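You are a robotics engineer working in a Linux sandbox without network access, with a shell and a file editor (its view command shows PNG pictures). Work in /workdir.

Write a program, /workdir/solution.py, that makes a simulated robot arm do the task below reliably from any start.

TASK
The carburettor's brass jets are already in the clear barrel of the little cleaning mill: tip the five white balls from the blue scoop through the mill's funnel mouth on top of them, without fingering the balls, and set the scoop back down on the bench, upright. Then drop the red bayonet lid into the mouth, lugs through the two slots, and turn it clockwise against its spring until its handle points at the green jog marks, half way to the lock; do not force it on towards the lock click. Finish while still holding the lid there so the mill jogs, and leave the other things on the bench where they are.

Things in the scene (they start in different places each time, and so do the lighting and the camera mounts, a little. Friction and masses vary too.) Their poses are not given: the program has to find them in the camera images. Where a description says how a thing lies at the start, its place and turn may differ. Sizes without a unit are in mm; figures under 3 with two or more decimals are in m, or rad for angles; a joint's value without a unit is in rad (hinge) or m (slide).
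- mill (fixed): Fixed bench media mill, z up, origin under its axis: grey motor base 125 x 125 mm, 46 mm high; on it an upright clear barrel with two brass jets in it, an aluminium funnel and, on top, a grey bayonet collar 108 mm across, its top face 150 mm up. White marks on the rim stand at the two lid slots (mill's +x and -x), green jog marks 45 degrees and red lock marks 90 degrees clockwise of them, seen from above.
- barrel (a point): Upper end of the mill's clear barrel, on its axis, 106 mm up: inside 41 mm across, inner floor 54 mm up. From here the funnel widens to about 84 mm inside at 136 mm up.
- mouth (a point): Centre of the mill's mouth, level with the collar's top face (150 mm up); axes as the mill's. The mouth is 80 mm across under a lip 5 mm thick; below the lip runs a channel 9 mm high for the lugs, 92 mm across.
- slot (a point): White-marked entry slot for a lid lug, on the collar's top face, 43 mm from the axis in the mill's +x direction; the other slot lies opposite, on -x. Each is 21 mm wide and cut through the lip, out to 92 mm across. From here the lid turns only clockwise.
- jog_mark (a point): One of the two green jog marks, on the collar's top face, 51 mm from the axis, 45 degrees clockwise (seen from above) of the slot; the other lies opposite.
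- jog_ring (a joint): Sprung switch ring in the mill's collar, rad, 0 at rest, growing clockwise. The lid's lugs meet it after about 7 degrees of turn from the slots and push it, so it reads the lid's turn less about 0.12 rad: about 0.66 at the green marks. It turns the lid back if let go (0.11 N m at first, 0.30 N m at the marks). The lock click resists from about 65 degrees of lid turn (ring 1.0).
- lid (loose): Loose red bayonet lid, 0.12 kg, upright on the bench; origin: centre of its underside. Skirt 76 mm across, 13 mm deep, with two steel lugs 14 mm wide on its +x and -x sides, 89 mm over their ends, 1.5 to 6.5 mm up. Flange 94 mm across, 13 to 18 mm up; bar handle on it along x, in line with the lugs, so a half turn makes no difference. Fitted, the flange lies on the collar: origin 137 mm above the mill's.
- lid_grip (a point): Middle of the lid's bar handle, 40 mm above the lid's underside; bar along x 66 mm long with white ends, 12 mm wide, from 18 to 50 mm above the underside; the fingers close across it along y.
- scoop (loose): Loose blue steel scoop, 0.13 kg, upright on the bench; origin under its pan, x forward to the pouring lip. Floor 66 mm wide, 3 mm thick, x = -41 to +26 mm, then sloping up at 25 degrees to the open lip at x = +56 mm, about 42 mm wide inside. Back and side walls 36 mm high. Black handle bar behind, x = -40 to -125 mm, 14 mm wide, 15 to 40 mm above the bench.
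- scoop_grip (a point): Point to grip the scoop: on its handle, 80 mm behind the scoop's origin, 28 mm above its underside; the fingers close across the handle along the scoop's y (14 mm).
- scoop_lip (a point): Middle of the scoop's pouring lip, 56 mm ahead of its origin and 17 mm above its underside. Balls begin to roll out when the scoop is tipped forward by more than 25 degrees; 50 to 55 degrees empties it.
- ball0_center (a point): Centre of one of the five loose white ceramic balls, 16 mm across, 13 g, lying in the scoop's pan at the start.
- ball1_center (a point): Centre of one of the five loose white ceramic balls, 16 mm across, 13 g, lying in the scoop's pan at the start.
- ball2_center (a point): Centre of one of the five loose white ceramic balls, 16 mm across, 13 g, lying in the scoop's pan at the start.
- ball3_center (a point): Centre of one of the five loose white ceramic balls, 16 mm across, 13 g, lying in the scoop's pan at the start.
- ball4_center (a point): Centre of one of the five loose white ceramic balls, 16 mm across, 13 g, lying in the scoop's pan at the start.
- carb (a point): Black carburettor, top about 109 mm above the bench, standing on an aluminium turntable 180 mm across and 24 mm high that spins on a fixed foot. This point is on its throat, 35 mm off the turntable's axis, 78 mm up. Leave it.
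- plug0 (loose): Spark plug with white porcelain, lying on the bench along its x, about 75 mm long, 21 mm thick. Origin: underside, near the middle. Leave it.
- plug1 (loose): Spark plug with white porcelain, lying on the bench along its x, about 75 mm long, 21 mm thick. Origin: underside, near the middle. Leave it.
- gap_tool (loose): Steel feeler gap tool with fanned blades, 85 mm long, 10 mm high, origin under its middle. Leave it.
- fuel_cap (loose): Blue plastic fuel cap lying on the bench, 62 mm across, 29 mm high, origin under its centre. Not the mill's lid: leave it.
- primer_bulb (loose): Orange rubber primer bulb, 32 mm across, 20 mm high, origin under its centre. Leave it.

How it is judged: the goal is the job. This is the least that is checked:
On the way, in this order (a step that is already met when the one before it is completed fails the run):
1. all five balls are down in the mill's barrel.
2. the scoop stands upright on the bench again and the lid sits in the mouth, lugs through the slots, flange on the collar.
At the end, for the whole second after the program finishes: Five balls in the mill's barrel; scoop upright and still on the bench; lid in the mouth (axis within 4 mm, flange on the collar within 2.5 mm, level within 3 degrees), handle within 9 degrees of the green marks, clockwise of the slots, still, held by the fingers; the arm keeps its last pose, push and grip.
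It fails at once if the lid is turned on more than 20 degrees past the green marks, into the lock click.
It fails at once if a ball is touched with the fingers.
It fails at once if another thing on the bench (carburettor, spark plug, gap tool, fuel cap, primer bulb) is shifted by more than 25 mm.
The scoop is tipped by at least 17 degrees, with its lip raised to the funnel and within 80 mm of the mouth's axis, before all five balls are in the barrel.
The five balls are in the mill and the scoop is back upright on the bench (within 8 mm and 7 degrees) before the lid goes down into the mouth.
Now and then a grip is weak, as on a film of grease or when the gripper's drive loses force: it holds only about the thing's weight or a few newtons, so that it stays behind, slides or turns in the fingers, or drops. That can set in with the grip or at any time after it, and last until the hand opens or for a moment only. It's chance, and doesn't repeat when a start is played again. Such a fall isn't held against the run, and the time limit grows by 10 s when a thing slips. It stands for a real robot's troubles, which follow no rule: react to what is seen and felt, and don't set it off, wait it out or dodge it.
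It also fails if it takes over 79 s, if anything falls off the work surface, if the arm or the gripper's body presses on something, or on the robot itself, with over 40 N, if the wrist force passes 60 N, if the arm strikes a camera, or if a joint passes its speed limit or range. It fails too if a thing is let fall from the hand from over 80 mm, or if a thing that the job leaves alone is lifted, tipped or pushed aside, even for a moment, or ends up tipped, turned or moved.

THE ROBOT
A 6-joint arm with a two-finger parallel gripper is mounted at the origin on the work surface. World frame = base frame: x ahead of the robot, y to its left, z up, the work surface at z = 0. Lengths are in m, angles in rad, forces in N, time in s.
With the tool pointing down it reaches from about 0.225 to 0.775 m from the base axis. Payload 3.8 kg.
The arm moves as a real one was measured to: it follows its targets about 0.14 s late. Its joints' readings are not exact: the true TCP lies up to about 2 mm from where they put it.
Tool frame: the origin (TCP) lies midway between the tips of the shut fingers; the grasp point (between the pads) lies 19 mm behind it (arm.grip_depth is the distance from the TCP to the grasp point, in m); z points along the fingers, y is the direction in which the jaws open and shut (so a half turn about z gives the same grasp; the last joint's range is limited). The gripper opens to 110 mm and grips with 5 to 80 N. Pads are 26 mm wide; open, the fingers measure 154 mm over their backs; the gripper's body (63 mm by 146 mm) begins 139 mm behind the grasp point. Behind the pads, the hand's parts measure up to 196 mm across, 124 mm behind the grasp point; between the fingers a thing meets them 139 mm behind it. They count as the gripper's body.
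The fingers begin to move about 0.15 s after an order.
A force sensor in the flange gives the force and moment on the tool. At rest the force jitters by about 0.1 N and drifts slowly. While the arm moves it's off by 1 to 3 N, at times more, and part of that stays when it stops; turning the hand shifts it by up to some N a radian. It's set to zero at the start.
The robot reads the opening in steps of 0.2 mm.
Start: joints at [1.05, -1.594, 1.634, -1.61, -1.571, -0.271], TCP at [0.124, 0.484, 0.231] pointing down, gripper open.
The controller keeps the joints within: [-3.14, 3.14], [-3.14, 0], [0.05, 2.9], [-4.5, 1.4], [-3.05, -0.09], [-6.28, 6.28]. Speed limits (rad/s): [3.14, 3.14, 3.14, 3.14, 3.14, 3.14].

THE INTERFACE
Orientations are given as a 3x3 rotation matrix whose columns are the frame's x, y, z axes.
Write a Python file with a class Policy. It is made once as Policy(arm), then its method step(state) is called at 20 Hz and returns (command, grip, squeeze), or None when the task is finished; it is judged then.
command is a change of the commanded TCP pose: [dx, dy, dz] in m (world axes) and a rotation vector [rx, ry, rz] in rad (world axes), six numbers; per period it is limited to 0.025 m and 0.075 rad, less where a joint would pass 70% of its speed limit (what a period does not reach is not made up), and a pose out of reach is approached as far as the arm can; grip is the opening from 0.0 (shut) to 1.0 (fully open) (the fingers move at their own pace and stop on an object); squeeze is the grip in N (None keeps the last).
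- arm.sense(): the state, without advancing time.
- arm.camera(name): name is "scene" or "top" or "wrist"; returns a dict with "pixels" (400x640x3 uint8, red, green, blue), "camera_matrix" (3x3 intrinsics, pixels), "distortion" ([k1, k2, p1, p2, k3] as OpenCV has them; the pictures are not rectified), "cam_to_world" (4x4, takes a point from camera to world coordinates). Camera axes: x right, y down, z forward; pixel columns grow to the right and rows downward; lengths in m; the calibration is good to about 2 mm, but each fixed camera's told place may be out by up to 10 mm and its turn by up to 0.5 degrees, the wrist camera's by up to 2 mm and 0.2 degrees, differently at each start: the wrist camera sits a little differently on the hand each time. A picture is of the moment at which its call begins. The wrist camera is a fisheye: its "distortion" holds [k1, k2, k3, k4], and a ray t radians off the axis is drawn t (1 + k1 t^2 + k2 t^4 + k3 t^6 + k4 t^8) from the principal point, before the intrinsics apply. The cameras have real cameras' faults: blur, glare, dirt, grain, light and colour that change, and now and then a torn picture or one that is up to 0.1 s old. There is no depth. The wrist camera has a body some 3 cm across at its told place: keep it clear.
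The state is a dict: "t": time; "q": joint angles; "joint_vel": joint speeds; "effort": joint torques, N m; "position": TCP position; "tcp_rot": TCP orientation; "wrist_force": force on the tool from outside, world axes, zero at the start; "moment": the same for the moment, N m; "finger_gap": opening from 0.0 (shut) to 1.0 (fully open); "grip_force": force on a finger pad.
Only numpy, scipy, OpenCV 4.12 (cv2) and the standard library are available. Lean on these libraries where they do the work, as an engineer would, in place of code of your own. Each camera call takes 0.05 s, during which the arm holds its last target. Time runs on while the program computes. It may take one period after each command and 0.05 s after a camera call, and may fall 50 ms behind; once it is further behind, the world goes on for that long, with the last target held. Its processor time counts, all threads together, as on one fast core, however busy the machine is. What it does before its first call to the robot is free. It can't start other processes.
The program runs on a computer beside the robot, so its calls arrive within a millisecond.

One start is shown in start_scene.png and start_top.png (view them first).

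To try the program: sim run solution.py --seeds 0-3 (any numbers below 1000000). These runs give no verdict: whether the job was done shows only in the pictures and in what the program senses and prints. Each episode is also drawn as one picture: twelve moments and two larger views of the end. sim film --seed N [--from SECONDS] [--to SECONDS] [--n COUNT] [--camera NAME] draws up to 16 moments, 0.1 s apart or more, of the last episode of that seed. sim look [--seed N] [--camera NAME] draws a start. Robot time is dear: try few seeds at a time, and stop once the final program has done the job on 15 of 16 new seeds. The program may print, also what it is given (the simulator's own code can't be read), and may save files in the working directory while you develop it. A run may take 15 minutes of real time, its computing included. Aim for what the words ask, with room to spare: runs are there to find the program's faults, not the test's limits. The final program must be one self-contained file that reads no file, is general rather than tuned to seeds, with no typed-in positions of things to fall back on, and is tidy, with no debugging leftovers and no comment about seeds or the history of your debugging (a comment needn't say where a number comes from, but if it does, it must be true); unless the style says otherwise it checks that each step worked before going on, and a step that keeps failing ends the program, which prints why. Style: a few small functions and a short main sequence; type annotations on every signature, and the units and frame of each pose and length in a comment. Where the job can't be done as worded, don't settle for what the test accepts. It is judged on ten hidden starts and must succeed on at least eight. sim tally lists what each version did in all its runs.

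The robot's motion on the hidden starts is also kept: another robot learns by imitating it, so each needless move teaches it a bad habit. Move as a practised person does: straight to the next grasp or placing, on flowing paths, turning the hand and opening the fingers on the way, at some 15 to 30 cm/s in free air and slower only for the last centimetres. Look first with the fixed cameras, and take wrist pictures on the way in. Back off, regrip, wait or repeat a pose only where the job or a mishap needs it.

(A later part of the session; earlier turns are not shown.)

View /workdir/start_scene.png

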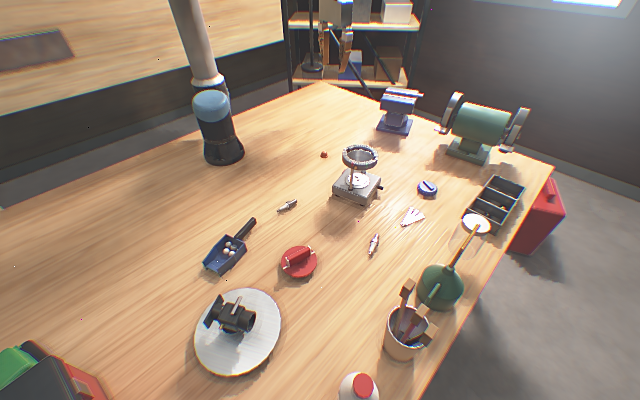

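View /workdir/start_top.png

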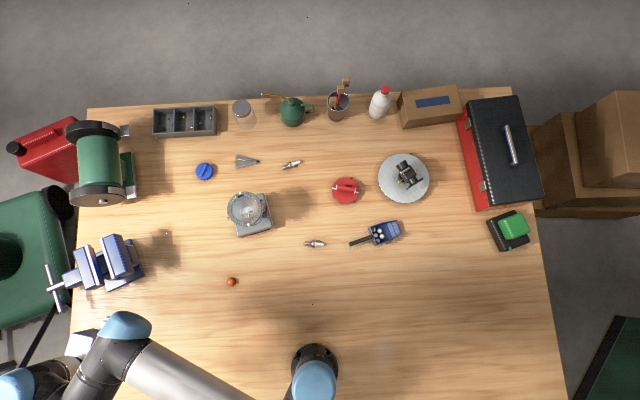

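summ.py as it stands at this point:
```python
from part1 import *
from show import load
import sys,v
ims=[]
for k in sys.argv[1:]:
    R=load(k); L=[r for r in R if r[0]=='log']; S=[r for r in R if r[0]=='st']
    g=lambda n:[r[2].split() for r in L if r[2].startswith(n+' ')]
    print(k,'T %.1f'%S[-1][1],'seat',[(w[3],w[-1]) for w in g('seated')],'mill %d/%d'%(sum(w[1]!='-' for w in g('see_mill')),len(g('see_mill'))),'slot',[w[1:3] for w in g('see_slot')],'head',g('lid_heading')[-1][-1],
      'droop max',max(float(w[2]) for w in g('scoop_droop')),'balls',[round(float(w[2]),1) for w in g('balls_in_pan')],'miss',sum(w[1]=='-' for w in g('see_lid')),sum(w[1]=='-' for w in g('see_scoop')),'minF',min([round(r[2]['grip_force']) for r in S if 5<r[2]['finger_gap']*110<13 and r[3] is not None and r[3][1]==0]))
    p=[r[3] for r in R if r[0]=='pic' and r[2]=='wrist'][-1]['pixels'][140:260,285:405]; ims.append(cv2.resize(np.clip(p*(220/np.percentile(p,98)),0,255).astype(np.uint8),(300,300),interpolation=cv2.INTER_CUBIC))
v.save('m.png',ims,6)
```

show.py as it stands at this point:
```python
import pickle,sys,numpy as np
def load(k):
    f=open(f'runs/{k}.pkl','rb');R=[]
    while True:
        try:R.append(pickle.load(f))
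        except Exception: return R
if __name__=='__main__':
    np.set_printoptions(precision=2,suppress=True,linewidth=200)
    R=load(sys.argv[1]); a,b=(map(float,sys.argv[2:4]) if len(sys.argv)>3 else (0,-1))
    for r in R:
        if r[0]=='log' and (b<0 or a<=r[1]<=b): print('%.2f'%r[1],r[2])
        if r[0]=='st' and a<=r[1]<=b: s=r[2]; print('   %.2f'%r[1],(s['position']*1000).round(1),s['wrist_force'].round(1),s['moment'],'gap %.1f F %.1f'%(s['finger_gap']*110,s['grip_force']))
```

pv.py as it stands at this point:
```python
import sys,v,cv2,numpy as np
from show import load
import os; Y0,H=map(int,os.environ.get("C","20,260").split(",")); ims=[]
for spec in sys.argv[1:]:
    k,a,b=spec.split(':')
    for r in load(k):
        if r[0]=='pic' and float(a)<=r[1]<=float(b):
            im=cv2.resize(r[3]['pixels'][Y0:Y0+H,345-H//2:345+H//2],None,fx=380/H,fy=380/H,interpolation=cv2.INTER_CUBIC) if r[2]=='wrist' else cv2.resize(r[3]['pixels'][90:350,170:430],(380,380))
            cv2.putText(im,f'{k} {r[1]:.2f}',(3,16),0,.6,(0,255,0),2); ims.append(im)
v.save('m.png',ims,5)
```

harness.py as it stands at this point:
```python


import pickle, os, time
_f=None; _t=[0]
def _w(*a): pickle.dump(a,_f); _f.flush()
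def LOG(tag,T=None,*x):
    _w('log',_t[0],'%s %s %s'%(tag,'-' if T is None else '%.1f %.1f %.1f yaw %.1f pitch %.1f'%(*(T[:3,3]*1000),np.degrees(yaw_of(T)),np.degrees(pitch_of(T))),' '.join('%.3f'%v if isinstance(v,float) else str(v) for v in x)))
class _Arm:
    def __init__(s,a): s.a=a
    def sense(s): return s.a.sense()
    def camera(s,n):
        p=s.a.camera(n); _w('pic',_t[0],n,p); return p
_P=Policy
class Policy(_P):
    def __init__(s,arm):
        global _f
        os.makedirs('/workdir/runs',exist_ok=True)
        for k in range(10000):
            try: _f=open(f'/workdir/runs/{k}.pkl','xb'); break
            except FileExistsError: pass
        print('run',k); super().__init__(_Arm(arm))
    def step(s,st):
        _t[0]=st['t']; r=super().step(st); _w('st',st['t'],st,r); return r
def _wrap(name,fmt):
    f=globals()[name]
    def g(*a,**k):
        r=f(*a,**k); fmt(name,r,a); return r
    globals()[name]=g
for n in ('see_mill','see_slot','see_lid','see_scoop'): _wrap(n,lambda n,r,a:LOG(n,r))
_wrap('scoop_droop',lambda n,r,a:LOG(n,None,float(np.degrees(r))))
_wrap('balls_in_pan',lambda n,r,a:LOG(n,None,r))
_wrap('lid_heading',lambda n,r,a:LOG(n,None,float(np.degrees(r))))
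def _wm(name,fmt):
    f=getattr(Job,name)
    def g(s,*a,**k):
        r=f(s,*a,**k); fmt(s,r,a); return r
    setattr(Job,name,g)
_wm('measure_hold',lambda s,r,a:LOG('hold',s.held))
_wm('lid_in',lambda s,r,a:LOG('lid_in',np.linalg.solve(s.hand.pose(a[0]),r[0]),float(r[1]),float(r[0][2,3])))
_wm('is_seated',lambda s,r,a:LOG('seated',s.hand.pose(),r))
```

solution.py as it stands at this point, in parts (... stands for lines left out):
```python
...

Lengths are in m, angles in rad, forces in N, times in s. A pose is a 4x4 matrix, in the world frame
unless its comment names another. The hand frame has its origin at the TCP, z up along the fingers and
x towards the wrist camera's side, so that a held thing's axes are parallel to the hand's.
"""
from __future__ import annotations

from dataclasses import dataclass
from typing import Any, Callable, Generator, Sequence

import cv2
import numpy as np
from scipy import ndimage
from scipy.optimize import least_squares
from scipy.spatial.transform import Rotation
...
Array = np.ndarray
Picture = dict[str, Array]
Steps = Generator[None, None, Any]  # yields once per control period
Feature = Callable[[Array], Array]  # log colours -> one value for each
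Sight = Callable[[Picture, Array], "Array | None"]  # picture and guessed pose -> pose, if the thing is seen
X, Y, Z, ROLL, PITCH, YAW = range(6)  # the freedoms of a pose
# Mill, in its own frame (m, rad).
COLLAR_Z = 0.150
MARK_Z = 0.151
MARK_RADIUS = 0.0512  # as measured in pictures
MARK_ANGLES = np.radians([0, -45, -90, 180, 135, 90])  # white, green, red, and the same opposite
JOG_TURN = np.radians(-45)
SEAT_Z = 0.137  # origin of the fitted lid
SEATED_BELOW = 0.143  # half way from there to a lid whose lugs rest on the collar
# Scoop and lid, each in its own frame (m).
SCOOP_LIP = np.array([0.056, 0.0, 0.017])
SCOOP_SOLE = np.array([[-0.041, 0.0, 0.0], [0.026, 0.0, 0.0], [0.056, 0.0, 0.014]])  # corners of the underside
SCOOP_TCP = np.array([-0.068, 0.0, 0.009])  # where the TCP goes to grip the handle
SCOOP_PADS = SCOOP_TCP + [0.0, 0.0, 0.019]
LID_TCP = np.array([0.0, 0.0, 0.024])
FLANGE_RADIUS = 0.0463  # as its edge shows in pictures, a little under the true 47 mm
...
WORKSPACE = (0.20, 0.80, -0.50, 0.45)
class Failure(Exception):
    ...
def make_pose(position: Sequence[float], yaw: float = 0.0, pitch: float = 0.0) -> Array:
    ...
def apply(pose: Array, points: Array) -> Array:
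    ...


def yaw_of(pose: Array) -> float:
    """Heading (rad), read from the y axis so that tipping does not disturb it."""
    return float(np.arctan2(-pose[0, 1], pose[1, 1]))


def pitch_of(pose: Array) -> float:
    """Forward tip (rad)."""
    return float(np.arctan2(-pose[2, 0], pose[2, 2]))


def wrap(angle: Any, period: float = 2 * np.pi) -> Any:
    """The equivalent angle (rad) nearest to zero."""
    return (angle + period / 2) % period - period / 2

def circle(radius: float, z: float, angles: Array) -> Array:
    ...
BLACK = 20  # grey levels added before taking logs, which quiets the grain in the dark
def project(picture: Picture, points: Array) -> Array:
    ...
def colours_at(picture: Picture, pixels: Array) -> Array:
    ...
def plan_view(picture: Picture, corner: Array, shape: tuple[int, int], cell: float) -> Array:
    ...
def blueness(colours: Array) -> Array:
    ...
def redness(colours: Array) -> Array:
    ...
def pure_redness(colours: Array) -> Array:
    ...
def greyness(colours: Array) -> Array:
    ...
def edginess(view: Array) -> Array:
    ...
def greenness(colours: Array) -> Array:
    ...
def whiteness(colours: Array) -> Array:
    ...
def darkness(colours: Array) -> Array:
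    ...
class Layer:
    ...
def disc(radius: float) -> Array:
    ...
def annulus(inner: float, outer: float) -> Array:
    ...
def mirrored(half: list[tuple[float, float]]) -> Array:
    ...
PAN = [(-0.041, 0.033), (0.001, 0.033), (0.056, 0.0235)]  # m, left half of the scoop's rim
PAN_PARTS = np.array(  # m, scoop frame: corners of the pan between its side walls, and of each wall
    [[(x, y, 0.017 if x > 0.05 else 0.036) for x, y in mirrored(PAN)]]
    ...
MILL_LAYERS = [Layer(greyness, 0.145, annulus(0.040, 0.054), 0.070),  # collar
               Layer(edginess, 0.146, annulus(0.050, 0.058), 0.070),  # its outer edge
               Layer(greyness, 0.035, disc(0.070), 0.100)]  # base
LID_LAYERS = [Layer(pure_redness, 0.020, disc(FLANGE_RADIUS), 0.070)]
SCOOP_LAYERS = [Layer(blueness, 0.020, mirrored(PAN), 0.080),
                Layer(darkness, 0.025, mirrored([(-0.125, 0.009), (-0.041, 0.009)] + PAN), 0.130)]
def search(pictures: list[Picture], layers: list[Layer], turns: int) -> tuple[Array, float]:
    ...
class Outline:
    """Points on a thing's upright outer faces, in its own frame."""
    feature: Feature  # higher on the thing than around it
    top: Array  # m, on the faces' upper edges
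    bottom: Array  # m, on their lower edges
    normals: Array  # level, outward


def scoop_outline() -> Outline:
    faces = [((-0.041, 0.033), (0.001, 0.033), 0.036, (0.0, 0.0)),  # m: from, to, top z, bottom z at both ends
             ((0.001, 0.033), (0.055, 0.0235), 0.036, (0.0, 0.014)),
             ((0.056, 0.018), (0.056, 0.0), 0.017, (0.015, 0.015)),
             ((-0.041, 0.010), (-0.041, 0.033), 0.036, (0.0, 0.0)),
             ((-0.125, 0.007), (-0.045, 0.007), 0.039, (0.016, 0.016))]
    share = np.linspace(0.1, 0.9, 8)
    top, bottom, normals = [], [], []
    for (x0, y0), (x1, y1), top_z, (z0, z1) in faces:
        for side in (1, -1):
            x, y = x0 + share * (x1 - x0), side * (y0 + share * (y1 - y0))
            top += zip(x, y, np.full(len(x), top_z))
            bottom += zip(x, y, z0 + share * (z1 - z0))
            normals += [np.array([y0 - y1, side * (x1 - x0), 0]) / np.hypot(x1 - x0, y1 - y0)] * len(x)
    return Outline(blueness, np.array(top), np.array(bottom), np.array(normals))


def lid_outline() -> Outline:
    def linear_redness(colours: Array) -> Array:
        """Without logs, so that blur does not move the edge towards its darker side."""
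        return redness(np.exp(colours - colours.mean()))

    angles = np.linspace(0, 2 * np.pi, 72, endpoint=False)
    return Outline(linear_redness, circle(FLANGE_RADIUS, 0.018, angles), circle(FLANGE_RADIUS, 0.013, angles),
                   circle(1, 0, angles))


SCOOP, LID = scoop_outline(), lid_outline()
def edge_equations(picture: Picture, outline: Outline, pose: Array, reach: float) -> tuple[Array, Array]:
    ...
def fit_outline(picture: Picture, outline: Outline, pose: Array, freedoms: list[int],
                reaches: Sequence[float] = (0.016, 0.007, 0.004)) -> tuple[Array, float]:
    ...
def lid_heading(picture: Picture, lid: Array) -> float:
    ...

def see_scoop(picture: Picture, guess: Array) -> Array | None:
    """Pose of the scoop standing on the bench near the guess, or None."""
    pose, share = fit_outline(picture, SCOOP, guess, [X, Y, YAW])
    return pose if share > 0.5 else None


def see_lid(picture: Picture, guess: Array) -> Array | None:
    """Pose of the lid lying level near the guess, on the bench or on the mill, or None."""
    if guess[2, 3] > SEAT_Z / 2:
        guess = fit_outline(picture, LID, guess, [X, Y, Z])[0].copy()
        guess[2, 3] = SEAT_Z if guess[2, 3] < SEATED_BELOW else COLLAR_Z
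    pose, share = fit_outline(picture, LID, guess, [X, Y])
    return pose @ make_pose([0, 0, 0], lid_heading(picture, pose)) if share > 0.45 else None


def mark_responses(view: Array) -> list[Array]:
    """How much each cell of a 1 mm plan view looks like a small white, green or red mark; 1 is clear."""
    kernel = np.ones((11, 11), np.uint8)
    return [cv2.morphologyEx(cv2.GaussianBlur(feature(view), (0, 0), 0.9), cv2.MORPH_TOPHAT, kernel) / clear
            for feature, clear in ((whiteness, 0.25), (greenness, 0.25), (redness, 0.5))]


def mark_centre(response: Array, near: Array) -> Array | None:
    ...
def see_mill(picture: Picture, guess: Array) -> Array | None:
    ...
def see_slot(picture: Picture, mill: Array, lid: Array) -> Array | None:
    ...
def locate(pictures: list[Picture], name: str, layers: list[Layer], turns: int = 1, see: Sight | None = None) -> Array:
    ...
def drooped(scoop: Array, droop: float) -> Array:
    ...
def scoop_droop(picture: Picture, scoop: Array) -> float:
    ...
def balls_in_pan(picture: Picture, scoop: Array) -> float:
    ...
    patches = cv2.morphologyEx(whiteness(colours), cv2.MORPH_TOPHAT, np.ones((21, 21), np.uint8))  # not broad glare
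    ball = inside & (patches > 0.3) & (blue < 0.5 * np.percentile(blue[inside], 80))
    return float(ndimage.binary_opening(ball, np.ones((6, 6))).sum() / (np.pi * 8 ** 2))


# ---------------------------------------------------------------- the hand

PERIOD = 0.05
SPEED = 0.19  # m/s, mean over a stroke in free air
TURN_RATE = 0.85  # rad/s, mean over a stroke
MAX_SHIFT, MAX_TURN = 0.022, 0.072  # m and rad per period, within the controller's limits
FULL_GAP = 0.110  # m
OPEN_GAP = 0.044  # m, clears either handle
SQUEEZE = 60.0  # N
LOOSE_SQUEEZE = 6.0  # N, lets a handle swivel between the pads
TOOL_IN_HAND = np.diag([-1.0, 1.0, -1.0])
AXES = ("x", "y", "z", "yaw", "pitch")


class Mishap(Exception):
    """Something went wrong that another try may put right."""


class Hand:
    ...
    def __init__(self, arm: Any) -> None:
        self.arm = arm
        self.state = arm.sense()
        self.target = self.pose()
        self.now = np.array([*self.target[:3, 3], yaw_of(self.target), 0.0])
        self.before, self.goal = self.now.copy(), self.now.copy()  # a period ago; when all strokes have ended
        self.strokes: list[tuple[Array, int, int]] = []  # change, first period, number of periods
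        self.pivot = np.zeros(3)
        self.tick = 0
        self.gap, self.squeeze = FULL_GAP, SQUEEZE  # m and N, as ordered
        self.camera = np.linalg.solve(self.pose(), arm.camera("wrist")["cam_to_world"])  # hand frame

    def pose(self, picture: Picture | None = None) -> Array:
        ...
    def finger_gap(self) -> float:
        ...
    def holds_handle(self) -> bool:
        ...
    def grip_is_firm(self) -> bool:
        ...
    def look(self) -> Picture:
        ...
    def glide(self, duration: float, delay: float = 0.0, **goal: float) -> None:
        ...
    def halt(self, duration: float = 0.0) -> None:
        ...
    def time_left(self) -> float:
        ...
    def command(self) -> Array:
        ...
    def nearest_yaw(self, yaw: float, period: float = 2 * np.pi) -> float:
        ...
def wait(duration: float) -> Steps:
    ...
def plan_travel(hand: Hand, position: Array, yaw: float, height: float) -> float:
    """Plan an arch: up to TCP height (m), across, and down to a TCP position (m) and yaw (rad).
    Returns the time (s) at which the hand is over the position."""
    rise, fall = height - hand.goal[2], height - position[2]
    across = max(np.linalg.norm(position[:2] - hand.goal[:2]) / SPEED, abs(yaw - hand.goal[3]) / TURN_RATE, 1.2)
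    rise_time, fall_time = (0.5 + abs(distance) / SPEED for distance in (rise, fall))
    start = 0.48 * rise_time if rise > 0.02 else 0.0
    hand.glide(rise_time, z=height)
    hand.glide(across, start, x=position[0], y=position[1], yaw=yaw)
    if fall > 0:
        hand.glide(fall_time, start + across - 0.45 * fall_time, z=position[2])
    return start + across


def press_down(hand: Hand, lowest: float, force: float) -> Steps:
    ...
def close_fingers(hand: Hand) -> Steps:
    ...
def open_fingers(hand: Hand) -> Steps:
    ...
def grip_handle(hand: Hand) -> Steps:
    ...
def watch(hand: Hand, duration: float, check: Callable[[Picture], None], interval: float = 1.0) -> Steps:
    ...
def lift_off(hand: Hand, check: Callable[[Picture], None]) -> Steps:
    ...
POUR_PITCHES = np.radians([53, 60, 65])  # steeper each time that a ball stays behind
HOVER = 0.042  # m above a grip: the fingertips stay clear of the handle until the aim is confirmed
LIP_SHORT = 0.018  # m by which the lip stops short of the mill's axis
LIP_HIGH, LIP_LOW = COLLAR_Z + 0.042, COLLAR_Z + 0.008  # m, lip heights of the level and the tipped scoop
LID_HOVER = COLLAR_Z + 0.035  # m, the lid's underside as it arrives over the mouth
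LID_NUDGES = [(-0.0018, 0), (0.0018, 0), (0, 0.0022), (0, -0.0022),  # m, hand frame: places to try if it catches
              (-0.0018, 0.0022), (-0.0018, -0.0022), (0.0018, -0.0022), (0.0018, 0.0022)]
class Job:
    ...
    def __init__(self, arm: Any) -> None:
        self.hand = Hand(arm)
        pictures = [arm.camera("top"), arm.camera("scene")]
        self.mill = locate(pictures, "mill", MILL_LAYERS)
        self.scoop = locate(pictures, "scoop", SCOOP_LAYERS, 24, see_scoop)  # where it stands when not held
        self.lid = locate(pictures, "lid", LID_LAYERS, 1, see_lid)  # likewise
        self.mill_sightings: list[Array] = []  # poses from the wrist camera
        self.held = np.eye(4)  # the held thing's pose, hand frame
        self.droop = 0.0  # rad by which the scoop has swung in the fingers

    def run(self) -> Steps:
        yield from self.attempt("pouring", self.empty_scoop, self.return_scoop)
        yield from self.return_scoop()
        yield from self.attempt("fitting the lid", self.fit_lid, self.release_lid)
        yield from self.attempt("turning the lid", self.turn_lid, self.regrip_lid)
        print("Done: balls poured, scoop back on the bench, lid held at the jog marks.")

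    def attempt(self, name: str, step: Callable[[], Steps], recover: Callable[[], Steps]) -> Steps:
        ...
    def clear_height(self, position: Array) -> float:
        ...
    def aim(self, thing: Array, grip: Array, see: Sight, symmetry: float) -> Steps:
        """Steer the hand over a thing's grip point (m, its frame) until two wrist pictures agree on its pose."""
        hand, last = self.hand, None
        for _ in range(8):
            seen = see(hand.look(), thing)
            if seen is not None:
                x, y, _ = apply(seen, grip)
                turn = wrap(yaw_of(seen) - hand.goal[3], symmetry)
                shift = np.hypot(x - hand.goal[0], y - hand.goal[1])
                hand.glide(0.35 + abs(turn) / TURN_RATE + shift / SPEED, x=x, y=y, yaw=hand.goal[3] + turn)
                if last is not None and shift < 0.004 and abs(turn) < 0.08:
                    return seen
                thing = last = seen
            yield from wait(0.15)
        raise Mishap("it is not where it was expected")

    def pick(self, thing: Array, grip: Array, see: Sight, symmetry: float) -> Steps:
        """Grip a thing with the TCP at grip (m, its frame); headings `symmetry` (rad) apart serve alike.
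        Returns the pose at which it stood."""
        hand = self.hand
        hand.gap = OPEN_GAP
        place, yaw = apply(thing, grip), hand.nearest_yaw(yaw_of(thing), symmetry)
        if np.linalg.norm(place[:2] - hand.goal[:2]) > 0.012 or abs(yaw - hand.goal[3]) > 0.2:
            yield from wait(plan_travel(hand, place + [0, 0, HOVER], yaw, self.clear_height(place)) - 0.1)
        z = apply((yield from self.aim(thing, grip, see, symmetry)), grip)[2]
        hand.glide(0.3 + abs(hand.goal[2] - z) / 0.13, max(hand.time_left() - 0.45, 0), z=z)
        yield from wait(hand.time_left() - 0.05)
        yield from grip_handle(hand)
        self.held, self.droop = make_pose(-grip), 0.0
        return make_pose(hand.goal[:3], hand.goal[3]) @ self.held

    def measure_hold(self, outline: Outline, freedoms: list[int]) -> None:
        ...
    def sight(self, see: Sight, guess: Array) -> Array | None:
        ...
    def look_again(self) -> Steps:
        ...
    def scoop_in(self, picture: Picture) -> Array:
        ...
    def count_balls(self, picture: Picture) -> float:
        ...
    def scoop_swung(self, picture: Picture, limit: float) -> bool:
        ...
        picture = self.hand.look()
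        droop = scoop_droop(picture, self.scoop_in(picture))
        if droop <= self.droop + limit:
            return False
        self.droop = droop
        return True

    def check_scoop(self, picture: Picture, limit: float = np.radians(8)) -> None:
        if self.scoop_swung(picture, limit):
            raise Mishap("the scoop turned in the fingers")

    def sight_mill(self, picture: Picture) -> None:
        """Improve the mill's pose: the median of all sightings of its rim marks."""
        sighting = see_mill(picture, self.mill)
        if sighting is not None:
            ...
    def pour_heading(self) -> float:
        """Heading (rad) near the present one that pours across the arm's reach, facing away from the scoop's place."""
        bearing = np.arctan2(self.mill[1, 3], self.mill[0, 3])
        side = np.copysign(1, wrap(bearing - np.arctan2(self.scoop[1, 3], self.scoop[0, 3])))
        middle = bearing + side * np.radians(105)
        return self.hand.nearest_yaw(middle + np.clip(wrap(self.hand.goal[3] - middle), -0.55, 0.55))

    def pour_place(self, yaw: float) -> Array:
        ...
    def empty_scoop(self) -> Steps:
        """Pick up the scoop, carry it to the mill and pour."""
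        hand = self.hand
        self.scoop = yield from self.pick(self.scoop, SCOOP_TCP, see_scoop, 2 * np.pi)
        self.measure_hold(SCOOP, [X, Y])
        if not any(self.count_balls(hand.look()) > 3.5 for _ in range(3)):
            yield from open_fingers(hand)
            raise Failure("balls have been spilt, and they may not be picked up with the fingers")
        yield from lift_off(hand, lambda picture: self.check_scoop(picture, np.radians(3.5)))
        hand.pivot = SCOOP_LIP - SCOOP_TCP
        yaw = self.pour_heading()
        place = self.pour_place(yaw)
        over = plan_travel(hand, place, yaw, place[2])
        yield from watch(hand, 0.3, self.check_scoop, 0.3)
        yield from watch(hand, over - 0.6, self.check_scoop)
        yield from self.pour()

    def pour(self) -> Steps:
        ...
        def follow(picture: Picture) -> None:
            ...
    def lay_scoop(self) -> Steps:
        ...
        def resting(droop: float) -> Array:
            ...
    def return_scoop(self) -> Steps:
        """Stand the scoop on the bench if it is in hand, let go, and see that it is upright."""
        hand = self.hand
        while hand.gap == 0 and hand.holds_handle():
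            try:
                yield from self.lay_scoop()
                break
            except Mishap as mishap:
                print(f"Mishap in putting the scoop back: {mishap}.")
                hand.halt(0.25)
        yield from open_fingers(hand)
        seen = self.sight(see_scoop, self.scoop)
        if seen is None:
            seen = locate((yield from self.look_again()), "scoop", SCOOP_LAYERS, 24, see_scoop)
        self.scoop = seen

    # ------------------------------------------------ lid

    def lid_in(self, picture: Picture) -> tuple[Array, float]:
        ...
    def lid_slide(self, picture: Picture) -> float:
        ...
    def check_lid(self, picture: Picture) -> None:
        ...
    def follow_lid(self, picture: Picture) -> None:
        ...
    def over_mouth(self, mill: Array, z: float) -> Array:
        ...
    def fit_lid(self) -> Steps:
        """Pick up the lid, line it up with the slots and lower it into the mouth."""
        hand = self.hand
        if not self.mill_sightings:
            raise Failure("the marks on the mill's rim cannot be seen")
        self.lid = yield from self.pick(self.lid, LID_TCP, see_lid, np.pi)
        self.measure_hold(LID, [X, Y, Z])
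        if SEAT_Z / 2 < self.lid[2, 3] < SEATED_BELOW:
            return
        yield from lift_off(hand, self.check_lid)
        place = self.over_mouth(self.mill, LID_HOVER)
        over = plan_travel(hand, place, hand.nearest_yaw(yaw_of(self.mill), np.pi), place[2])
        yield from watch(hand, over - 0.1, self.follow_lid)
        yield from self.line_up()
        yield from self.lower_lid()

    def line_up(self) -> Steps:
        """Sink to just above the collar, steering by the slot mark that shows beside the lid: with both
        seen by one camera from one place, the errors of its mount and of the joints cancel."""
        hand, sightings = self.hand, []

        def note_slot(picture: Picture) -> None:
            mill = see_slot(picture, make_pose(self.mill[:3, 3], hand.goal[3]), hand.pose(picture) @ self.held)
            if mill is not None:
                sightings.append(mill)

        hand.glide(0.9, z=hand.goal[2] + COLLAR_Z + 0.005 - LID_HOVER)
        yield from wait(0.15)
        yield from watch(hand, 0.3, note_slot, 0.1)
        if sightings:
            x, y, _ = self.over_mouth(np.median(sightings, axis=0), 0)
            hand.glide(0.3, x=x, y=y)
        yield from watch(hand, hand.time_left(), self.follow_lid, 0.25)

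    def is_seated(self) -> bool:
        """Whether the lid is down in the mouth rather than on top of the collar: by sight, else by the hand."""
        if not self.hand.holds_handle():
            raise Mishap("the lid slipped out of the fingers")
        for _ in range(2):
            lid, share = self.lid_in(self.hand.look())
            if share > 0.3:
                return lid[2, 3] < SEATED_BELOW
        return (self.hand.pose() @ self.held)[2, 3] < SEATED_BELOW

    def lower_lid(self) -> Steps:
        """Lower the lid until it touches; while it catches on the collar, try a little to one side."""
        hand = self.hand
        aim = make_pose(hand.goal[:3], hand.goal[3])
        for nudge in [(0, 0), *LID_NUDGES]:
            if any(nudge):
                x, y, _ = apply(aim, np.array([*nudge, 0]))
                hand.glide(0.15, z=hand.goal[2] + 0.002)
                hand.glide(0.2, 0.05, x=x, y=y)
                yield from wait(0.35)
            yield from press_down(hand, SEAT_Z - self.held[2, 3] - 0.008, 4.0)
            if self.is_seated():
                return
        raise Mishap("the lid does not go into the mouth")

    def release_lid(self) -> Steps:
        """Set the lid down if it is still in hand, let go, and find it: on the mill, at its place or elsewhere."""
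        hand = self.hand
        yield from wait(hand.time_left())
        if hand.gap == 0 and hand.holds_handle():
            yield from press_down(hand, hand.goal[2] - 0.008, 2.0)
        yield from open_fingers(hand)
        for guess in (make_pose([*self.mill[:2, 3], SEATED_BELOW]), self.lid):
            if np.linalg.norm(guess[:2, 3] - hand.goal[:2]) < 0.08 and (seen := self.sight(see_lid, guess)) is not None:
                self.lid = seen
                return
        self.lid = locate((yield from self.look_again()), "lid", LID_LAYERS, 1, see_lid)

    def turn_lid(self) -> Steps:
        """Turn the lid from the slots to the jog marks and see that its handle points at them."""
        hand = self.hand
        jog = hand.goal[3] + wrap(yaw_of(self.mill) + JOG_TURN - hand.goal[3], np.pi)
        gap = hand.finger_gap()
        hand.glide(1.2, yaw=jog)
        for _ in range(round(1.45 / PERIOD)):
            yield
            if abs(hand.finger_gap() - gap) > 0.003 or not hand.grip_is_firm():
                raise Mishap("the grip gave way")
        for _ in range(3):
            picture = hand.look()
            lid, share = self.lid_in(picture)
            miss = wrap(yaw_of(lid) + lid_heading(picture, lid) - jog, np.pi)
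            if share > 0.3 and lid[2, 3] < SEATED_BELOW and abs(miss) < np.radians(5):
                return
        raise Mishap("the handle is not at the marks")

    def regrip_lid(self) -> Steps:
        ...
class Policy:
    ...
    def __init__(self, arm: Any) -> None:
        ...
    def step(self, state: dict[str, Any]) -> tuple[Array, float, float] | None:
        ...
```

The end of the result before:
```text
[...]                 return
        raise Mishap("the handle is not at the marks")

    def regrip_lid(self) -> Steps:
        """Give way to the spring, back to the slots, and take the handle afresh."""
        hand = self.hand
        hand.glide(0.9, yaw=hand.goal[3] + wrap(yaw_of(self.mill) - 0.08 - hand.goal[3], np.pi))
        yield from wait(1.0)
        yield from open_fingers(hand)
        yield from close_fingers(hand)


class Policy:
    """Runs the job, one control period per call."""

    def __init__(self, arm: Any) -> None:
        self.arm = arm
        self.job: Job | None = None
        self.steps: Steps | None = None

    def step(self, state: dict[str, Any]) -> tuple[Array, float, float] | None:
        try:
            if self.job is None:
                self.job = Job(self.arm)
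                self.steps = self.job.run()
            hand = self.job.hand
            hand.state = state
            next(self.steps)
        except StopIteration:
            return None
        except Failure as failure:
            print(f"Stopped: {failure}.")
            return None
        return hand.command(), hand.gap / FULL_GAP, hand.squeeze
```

```bash
cd /workdir; python3 - <<'E'
s=open('solution.py').read()
def rep(a,b):
    global s
    assert s.count(a)==1,a
    s=s.replace(a,b)
rep('''        if not any(self.count_balls(hand.look()) > 3.5 for _ in range(3)):''','''        if self.scoop_was_put_down and not any(self.count_balls(hand.look()) > 2.5 for _ in range(3)):''')
rep('''        self.droop = 0.0  # rad by which the scoop has swung in the fingers
''','''        self.droop = 0.0  # rad by which the scoop has swung in the fingers
        self.scoop_was_put_down = False
''')
rep('''        seen = self.sight(see_scoop, self.scoop)
        if seen is None:
            seen = locate((yield from self.look_again()), "scoop", SCOOP_LAYERS, 24, see_scoop)
        self.scoop = seen
''','''        seen = self.sight(see_scoop, self.scoop)
        if seen is None:
            pictures = yield from self.look_again()
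            seen = locate(pictures, "scoop", SCOOP_LAYERS, 24, see_scoop)
            if all(see_scoop(picture, seen) is None for picture in pictures):
                raise Failure("the scoop is not standing upright on the bench")
        self.scoop, self.scoop_was_put_down = seen, True
''')
rep("PERIOD = 0.05\n","PERIOD = 0.05  # s\n")
rep("TOOL_IN_HAND = np.diag([-1.0, 1.0, -1.0])\n","TOOL_IN_HAND = np.diag([-1.0, 1.0, -1.0])  # the tool frame's axes in the hand frame\n")
rep("        self.target = self.pose()\n","        self.target = self.pose()  # the pose last sent to the arm\n")
rep("        self.pivot = np.zeros(3)\n","        self.pivot = np.zeros(3)  # m, hand frame\n")
rep('''    def check_scoop(self, picture: Picture, limit: float = np.radians(8)) -> None:
''','''    def check_scoop(self, picture: Picture, limit: float = np.radians(8)) -> None:
        """Raise a mishap if the scoop has drooped by over limit (rad) more."""
''')
rep('''    def run(self) -> Steps:
''','''    def run(self) -> Steps:
        """The main sequence."""
''')
rep('''        hand, last = self.hand, None''','''        hand, last = self.hand, None''')
rep('"""Steer the hand over a thing\'s grip point (m, its frame) until two wrist pictures agree on its pose."""','"""Steer over a thing\'s grip point (m, its frame) until two wrist pictures agree on its pose; returns that."""')
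rep('''        z = apply((yield from self.aim(thing, grip, see, symmetry)), grip)[2]
''','''        thing = yield from self.aim(thing, grip, see, symmetry)
        z = apply(thing, grip)[2]
''')
rep('''def scoop_outline() -> Outline:
''','''def scoop_outline() -> Outline:
    """The outer faces of the pan and the sides of the handle."""
''')
rep('''def lid_outline() -> Outline:
''','''def lid_outline() -> Outline:
    """The rim of the flange."""

''')
rep("SEATED_BELOW = 0.143  # half way","SEATED_BELOW = 0.143  # about half way")
open('solution.py','w').write(s)
E
cat > inject.py <<'E'

_Q=Policy; _slot=see_slot
class Policy(_Q):
    weak=False; done=False; k=0
    def step(s,st):
        global see_slot
        r=super().step(st)
        if r is None: return r
        mode=['turn','off','carry'][int(os.path.basename(_f.name)[:-4])%3]
        h=s.job.hand; z=st['position'][2]
        if s.k==0:
            print('mode',mode)
            if mode=='off':
                c=[0]
                def see_slot(p,m,l):
                    c[0]+=1; r=_slot(p,m,l)
                    return r@make_pose([.006,0,0]) if c[0]<=3 and r is not None else r
        s.k+=1
        lid=h.gap==0 and s.job.held[2,3]<-.015
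        trig={'turn':lid and .15<z<.17 and .3<h.now[3]-h.goal[3]<.4 and h.goal[2]<.17,'off':False,'carry':h.gap==0 and not lid and z>.13}[mode]
        if trig and not s.done: s.weak=s.done=True; print('inject',st['t'])
        if h.gap>0: s.weak=False
        return (r[0],r[1],5.) if s.weak else r
E
cat solution.py harness.py inject.py > dev.py; time sim run dev.py --seeds 21-23; python3 summ.py 25 26 27
```

```text
seed 21: stopped at 34.75 s: the force at the wrist passed 60 N (34.75 s)
  peaks (forces smoothed over 0.04 s; joint_speed as a share of its limit): {'wrist_N': 68.01, 'joint_speed': 0.39}
  printed:
    run 25
    mode off
    Mishap in fitting the lid: the lid does not go into the mouth.
seed 22: ran (15.65 s)
  peaks (forces smoothed over 0.04 s; joint_speed as a share of its limit): {'wrist_N': 5.9, 'joint_speed': 0.32}
  printed:
    run 26
    mode carry
    inject 7.0
    Mishap in pouring: the scoop turned in the fingers.
    Mishap in putting the scoop back: the scoop turned in the fingers.
    Stopped: balls have been spilt, and they may not be picked up with the fingers.
seed 23: ran (29.8 s)
  peaks (forces smoothed over 0.04 s; joint_speed as a share of its limit): {'wrist_N': 16.52, 'joint_speed': 0.68}
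  printed:
    run 27
    mode turn
    inject 25.2
    Mishap in turning the lid: the grip gave way.
    Done: balls poured, scoop back on the bench, lid held at the jog marks.
seed 21 drawn, picture: /workdir/pics/film_45_21.png
seed 22 drawn, picture: /workdir/pics/film_45_22.png
seed 23 drawn, picture: /workdir/pics/film_45_23.png
3 run
25 T 34.7 seat [('172.2', 'False'), ('171.6', 'False'), ('173.2', 'False'), ('173.0', 'False'), ('173.0', 'False'), ('171.6', 'False'), ('171.7', 'False'), ('173.2', 'False'), ('173.1', 'False')] mill 10/10 slot [['537.3', '206.3'], ['536.9', '206.4'], ['536.9', '206.4']] head -29.000 droop max 0.0 balls [5.9, 5.2, 5.0, 5.4, 2.5, 0.0, 0.0, 0.0, 0.0, 0.0] miss 5 0 minF 60
26 T 14.3 seat [] mill 0/0 slot [] head -35.000 droop max 53.0 balls [0.0, 0.0, 0.0] miss 0 0 minF 60
27 T 28.4 seat [('160.4', 'True')] mill 9/10 slot [['529.6', '211.2'], ['529.6', '211.2'], ['529.6', '211.2']] head 1.000 droop max 0.0 balls [5.8, 5.4, 5.1, 5.1, 4.7, 0.0, 0.0, 0.0, 0.0, 0.0] miss 0 0 minF 5

real	1m21.641s
user	0m0.051s
sys	0m0.014s
```

```bash
cd /workdir; python3 show.py 25 29.5 35 | awk 'NR%4==0 || !/gap/' | cut -c1-100; C=110,190 python3 pv.py 25:29.5:35; python3 - <<'E'
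from show import load
import numpy as np
S=[r for r in load(27) if r[0]=='st']; v=np.array([np.abs(r[2]['joint_vel']) for r in S]); i=v.max(1).argmax(); print(S[i][1],v[i])
E
```

View /workdir/m.png

```text
   29.65 [528.8 206.5 176. ] [-2.  -0.1 -1.8] [-0.03 -0.05  0.05] gap 9.6 F 60.0
   29.85 [528.9 206.5 178.5] [-2.6  0.9 -1.2] [-0.03 -0.05  0.06] gap 9.6 F 60.0
   30.05 [528.8 206.5 175.9] [-2.5  0.6 -1.3] [-0.01 -0.05  0.07] gap 9.6 F 60.0
   30.25 [529.  206.6 173.2] [-4.2  0.5 10.6] [-0.18  0.93  0.05] gap 9.6 F 60.0
   30.45 [528.9 206.6 173.5] [-2.4  0.6  0.1] [-0.01 -0.06  0.07] gap 18.7 F 0.0
30.55 see_lid - 
30.55 see_lid - 
   30.55 [528.9 206.5 173.5] [-2.4  0.6  0.5] [-0.01 -0.05  0.06] gap 40.3 F 0.0
   30.85 [528.8 206.5 174.7] [-2.5  0.2 -0.4] [-0.02 -0.06  0.06] gap 44.0 F 0.0
   31.05 [528.8 206.5 183.6] [-2.6 -0.   0.3] [-0.01 -0.05  0.04] gap 44.0 F 0.0
   31.25 [528.7 206.4 199.2] [-2.5  1.1 -0.4] [-0.   -0.12  0.04] gap 44.0 F 0.0
   31.45 [516.6 201.7 215.7] [-2.2  1.3  0. ] [ 0.04 -0.23  0.07] gap 44.0 F 0.0
   31.65 [480.8 187.6 227.3] [-1.6  0.6  0.3] [ 0.06 -0.16  0.06] gap 44.0 F 0.0
   31.85 [427.5 166.6 230.5] [-1.2 -0.7  2.1] [ 0.01 -0.08  0.06] gap 44.0 F 0.0
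   32.05 [368.8 143.6 230.8] [-4.5  1.3 -0.4] [-0.05  0.01  0.05] gap 44.0 F 0.0
   32.25 [318.3 123.9 230.6] [-3.4  1.  -0.4] [-0.09  0.09  0.05] gap 44.0 F 0.0
32.45 lid_heading - -29.000
32.45 see_lid 574.8 243.7 0.0 yaw -29.0 pitch -0.0 
   32.65 [280.2 109.4 230.1] [-2.1  0.3  0. ] [-0.05  0.04  0.06] gap 44.0 F 0.0
   32.85 [288.2 113.1 230.1] [-3.4  0.  -0.1] [-0.06  0.09  0.08] gap 44.0 F 0.0
   33.05 [313.9 125.  230.3] [-2.1 -0.  -0.3] [-0.06  0.05  0.09] gap 44.0 F 0.0
   33.25 [355.  143.9 230.6] [-2.2  2.  -0.7] [-0.06  0.01  0.08] gap 44.0 F 0.0
   33.45 [405.8 167.5 230.8] [-3.4 -0.1  0.6] [-0.03 -0.02  0.09] gap 44.0 F 0.0
   33.65 [459.5 192.7 230.7] [-1.1  0.   0.2] [ 0.   -0.09  0.06] gap 44.0 F 0.0
   33.85 [509.  215.8 228.5] [-1.6  1.6  0.6] [ 0.02 -0.13  0.07] gap 44.0 F 0.0
   34.05 [547.3 233.8 213.5] [-1.6  2.5  0.7] [ 0.04 -0.16  0.05] gap 44.0 F 0.0
34.15 see_lid - 
   34.25 [568.7 243.9 186.8] [-1.8  0.3 -1. ] [ 0.02 -0.13  0.08] gap 44.0 F 0.0
34.35 see_lid - 
   34.45 [574.3 246.6 159.8] [-1.3  0.3 -0.8] [-0.01 -0.01  0.05] gap 44.0 F 0.0
34.55 see_lid - 
   34.65 [576.1 248.  133.7] [ 4.4 14.2 14.6] [ 3.26 -1.2  -0.1 ] gap 44.0 F 11.1
2.1 [9.69977013e-01 1.08460708e-01 5.74125542e-02 5.32280939e-02
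 2.33617117e-04 2.12934999e+00]
```

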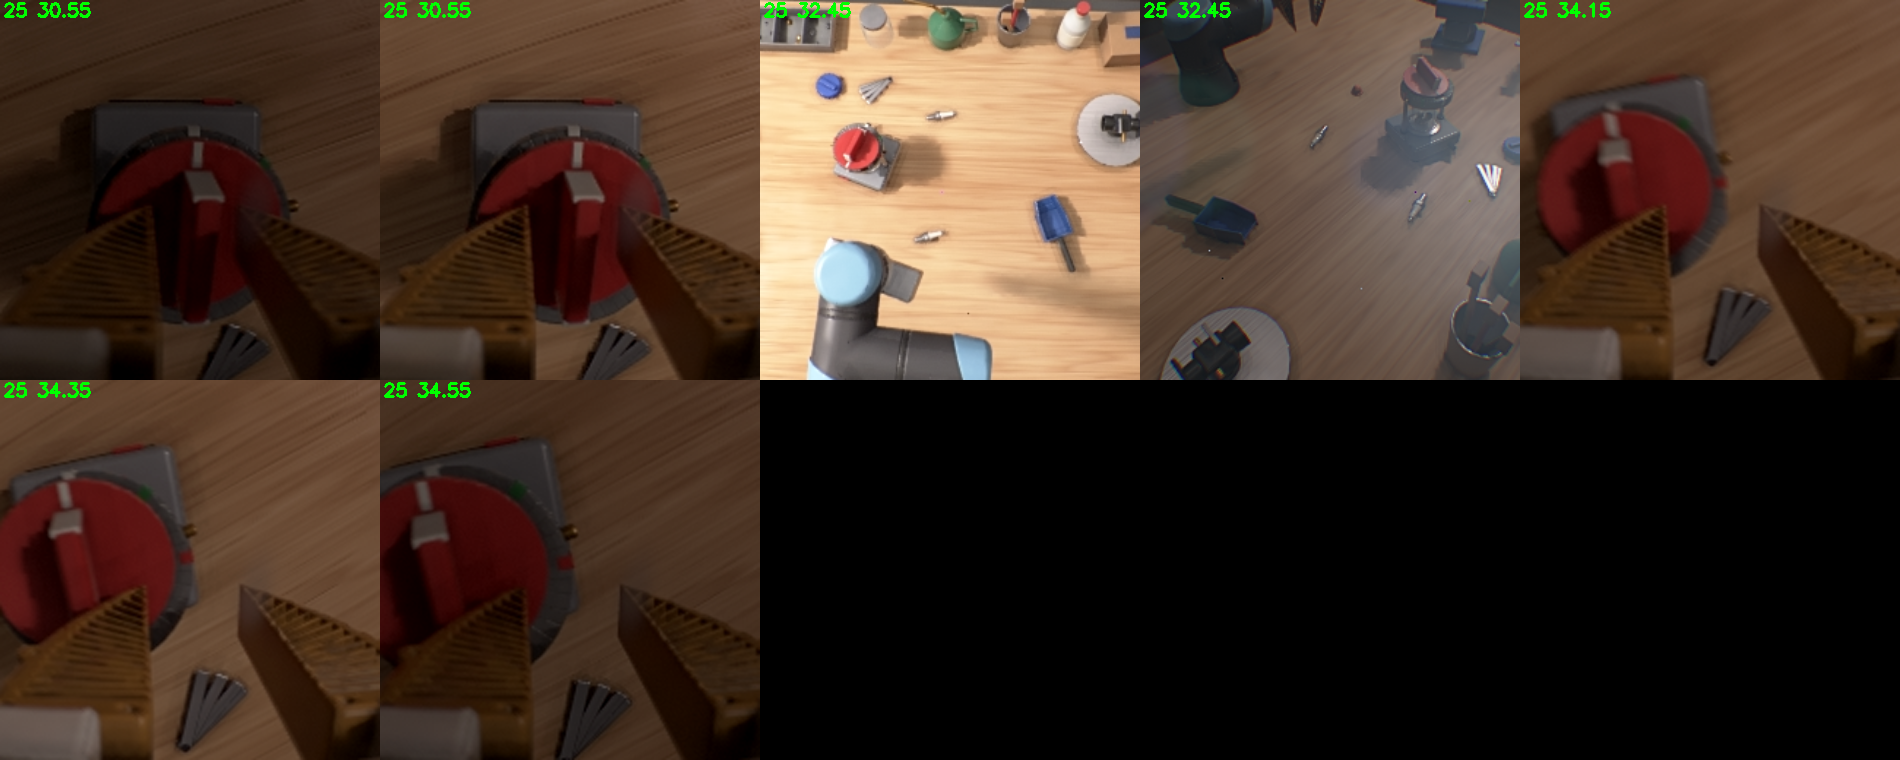

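```bash
cd /workdir; python3 - <<'E'
s=open('solution.py').read()
def rep(a,b):
    global s
    assert s.count(a)==1,a
    s=s.replace(a,b)
rep('''    across = max(np.linalg.norm(position[:2] - hand.goal[:2]) / SPEED, abs(yaw - hand.goal[3]) / TURN_RATE, 1.2)
''','''    turn, swing = yaw - hand.goal[3], bearing_of(position) - bearing_of(hand.goal)
    across = max(np.linalg.norm(position[:2] - hand.goal[:2]) / SPEED, abs(turn) / TURN_RATE,
                 abs(turn - swing) / WRIST_RATE, 1.2)
''')
rep("MAX_SHIFT, MAX_TURN =","WRIST_RATE = 1.05  # rad/s, likewise for the last joint, which also makes up for the base's swing\nMAX_SHIFT, MAX_TURN =")
rep('''def pitch_of(pose: Array) -> float:
    """Forward tip (rad)."""
    return float(np.arctan2(-pose[2, 0], pose[2, 2]))
''','''def bearing_of(position: Array) -> float:
    """Direction (rad) of a world position (m) from the robot's base."""
    return float(np.arctan2(position[1], position[0]))
''')
rep('''        bearing = np.arctan2(self.mill[1, 3], self.mill[0, 3])
        side = np.copysign(1, wrap(bearing - np.arctan2(self.scoop[1, 3], self.scoop[0, 3])))
''','''        bearing = bearing_of(self.mill[:3, 3])
        side = np.copysign(1, bearing - bearing_of(self.scoop[:3, 3]))
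''')
a=s.index("def see_lid"); b=s.index("def mark_responses")
s=s[:a]+'''def see_lid(picture: Picture, guess: Array) -> Array | None:
    """Level pose of the lid near the guess, or None. On the mill it may lie askew and at any height."""
    on_mill = guess[2, 3] > SEAT_Z / 2
    pose, share = fit_outline(picture, LID, guess, [X, Y, Z, ROLL, PITCH] if on_mill else [X, Y])
    if share < 0.4 or abs(pose[2, 3] - guess[2, 3]) > 0.015:
        return None
    return make_pose(pose[:3, 3], yaw_of(pose) + lid_heading(picture, pose))


'''+s[b:]
rep('''        if SEAT_Z / 2 < self.lid[2, 3] < SEATED_BELOW:
            return
''','')
a=s.index("        place = self.over_mouth(self.mill, LID_HOVER)"); b=s.index("    def line_up")
s=s[:a]+'''        for _ in range(2):
            place = self.over_mouth(self.mill, LID_HOVER)
            over = plan_travel(hand, place, hand.nearest_yaw(yaw_of(self.mill), np.pi), place[2])
            yield from watch(hand, over - 0.1, self.follow_lid)
            yield from self.line_up()
            if (yield from self.lower_lid()):
                return
        raise Mishap("the lid does not go into the mouth")

'''+s[b:]
rep('''            if self.is_seated():
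                return
        raise Mishap("the lid does not go into the mouth")
''','''            if self.is_seated():
                return True
        return False
''')
rep('try a little to one side."""','try a little to one side.\n        Returns whether it went in."""')
a=s.index("        for guess in (make_pose([*self.mill"); b=s.index("    def turn_lid")
s=s[:a]+'''        seen = self.sight(see_lid, self.lid) if np.linalg.norm(self.lid[:3, 3] - hand.goal[:3]) < 0.06 else None
        self.lid = seen if seen is not None else self.find_lid((yield from self.look_again()))

    def find_lid(self, pictures: list[Picture]) -> Array:
        """Pose of a dropped lid from the fixed cameras, which agree best at the height where it lies."""
        high, high_score = search(pictures, [replace(LID_LAYERS[0], z=COLLAR_Z + 0.015)], 1)
        if np.linalg.norm(high[:2, 3] - self.mill[:2, 3]) > 0.05 or high_score < search(pictures, LID_LAYERS, 1)[1]:
            return locate(pictures, "lid", LID_LAYERS, 1, see_lid)
        return make_pose([*high[:2, 3], SEATED_BELOW], self.hand.goal[3])

'''+s[b:]
rep("from dataclasses import dataclass","from dataclasses import dataclass, replace")
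rep("and find it: on the mill, at its place or elsewhere.","and find it again.")
open('solution.py','w').write(s)
s=open('harness.py').read()
s=s.replace("import pickle, os, time","import pickle, os, time\ndef pitch_of(pose): return float(np.arctan2(-pose[2, 0], pose[2, 2]))")
open('harness.py','w').write(s)
E
cat > t8.py <<'E'
from solution import *
import solution
from show import load
for k,t0,t1,g in ((25,30.5,35,[.531,.205,.143]),(9,40.3,40.5,[.551,.193,.143])):
    P=[]
    for r in load(k):
        if r[0]=='pic' and t0<r[1]<t1:
            if r[2]!='wrist': P.append(r[3]); continue
            T,sh=fit_outline(r[3],LID,make_pose(g),[X,Y,Z,ROLL,PITCH]); U=see_lid(r[3],make_pose(g))
            print(k,r[1],T[:3,3].round(4),T[:3,2].round(2),round(sh,2),None if U is None else np.degrees(yaw_of(U)).round(), fit_outline(r[3],LID,make_pose(g),[X,Y,Z])[0][:3,3].round(4),fit_outline(r[3],LID,make_pose(g),[X,Y,Z])[1])
    for z in (.02,.165): T,s=search(P,[replace(LID_LAYERS[0],z=z)],1); print(z,T[:2,3],s)
E
python3 t8.py; python3 show.py 25 | grep see_mill | tail -1
```

```text
25 30.55 [0.5277 0.206  0.1479] [0.23 0.02 0.97] 0.56 -18.0 [0.5339 0.208  0.1331] 0.3472222222222222
25 30.55 [0.5281 0.2063 0.1467] [0.22 0.02 0.97] 0.56 -18.0 [0.5345 0.2084 0.1315] 0.375
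25 34.15 [0.5277 0.2068 0.1488] [ 0.25 -0.02  0.97] 0.79 -20.0 [0.5318 0.2054 0.1441] 0.6666666666666666
25 34.35 [0.5299 0.2067 0.1419] [ 0.22 -0.    0.98] 0.79 -19.0 [0.533  0.2061 0.14  ] 0.6527777777777778
25 34.55 [0.5279 0.2034 0.1456] [0.28 0.08 0.96] 0.74 -18.0 [0.532  0.2037 0.1457] 0.4861111111111111
0.02 [0.575 0.25 ] 0.4073217213153839
0.165 [0.53 0.21] 0.6425189971923828
9 40.4 [0.5533 0.1938 0.1421] [ 0.11 -0.06  0.99] 0.69 -19.0 [0.555  0.1932 0.1451] 0.6944444444444444
0.02 [0.685 0.325] 0.41372156143188477
0.165 [0.52 0.21] 0.42594221234321594
12.40 see_mill 535.2 207.0 0.0 yaw -18.2 pitch 0.0
```

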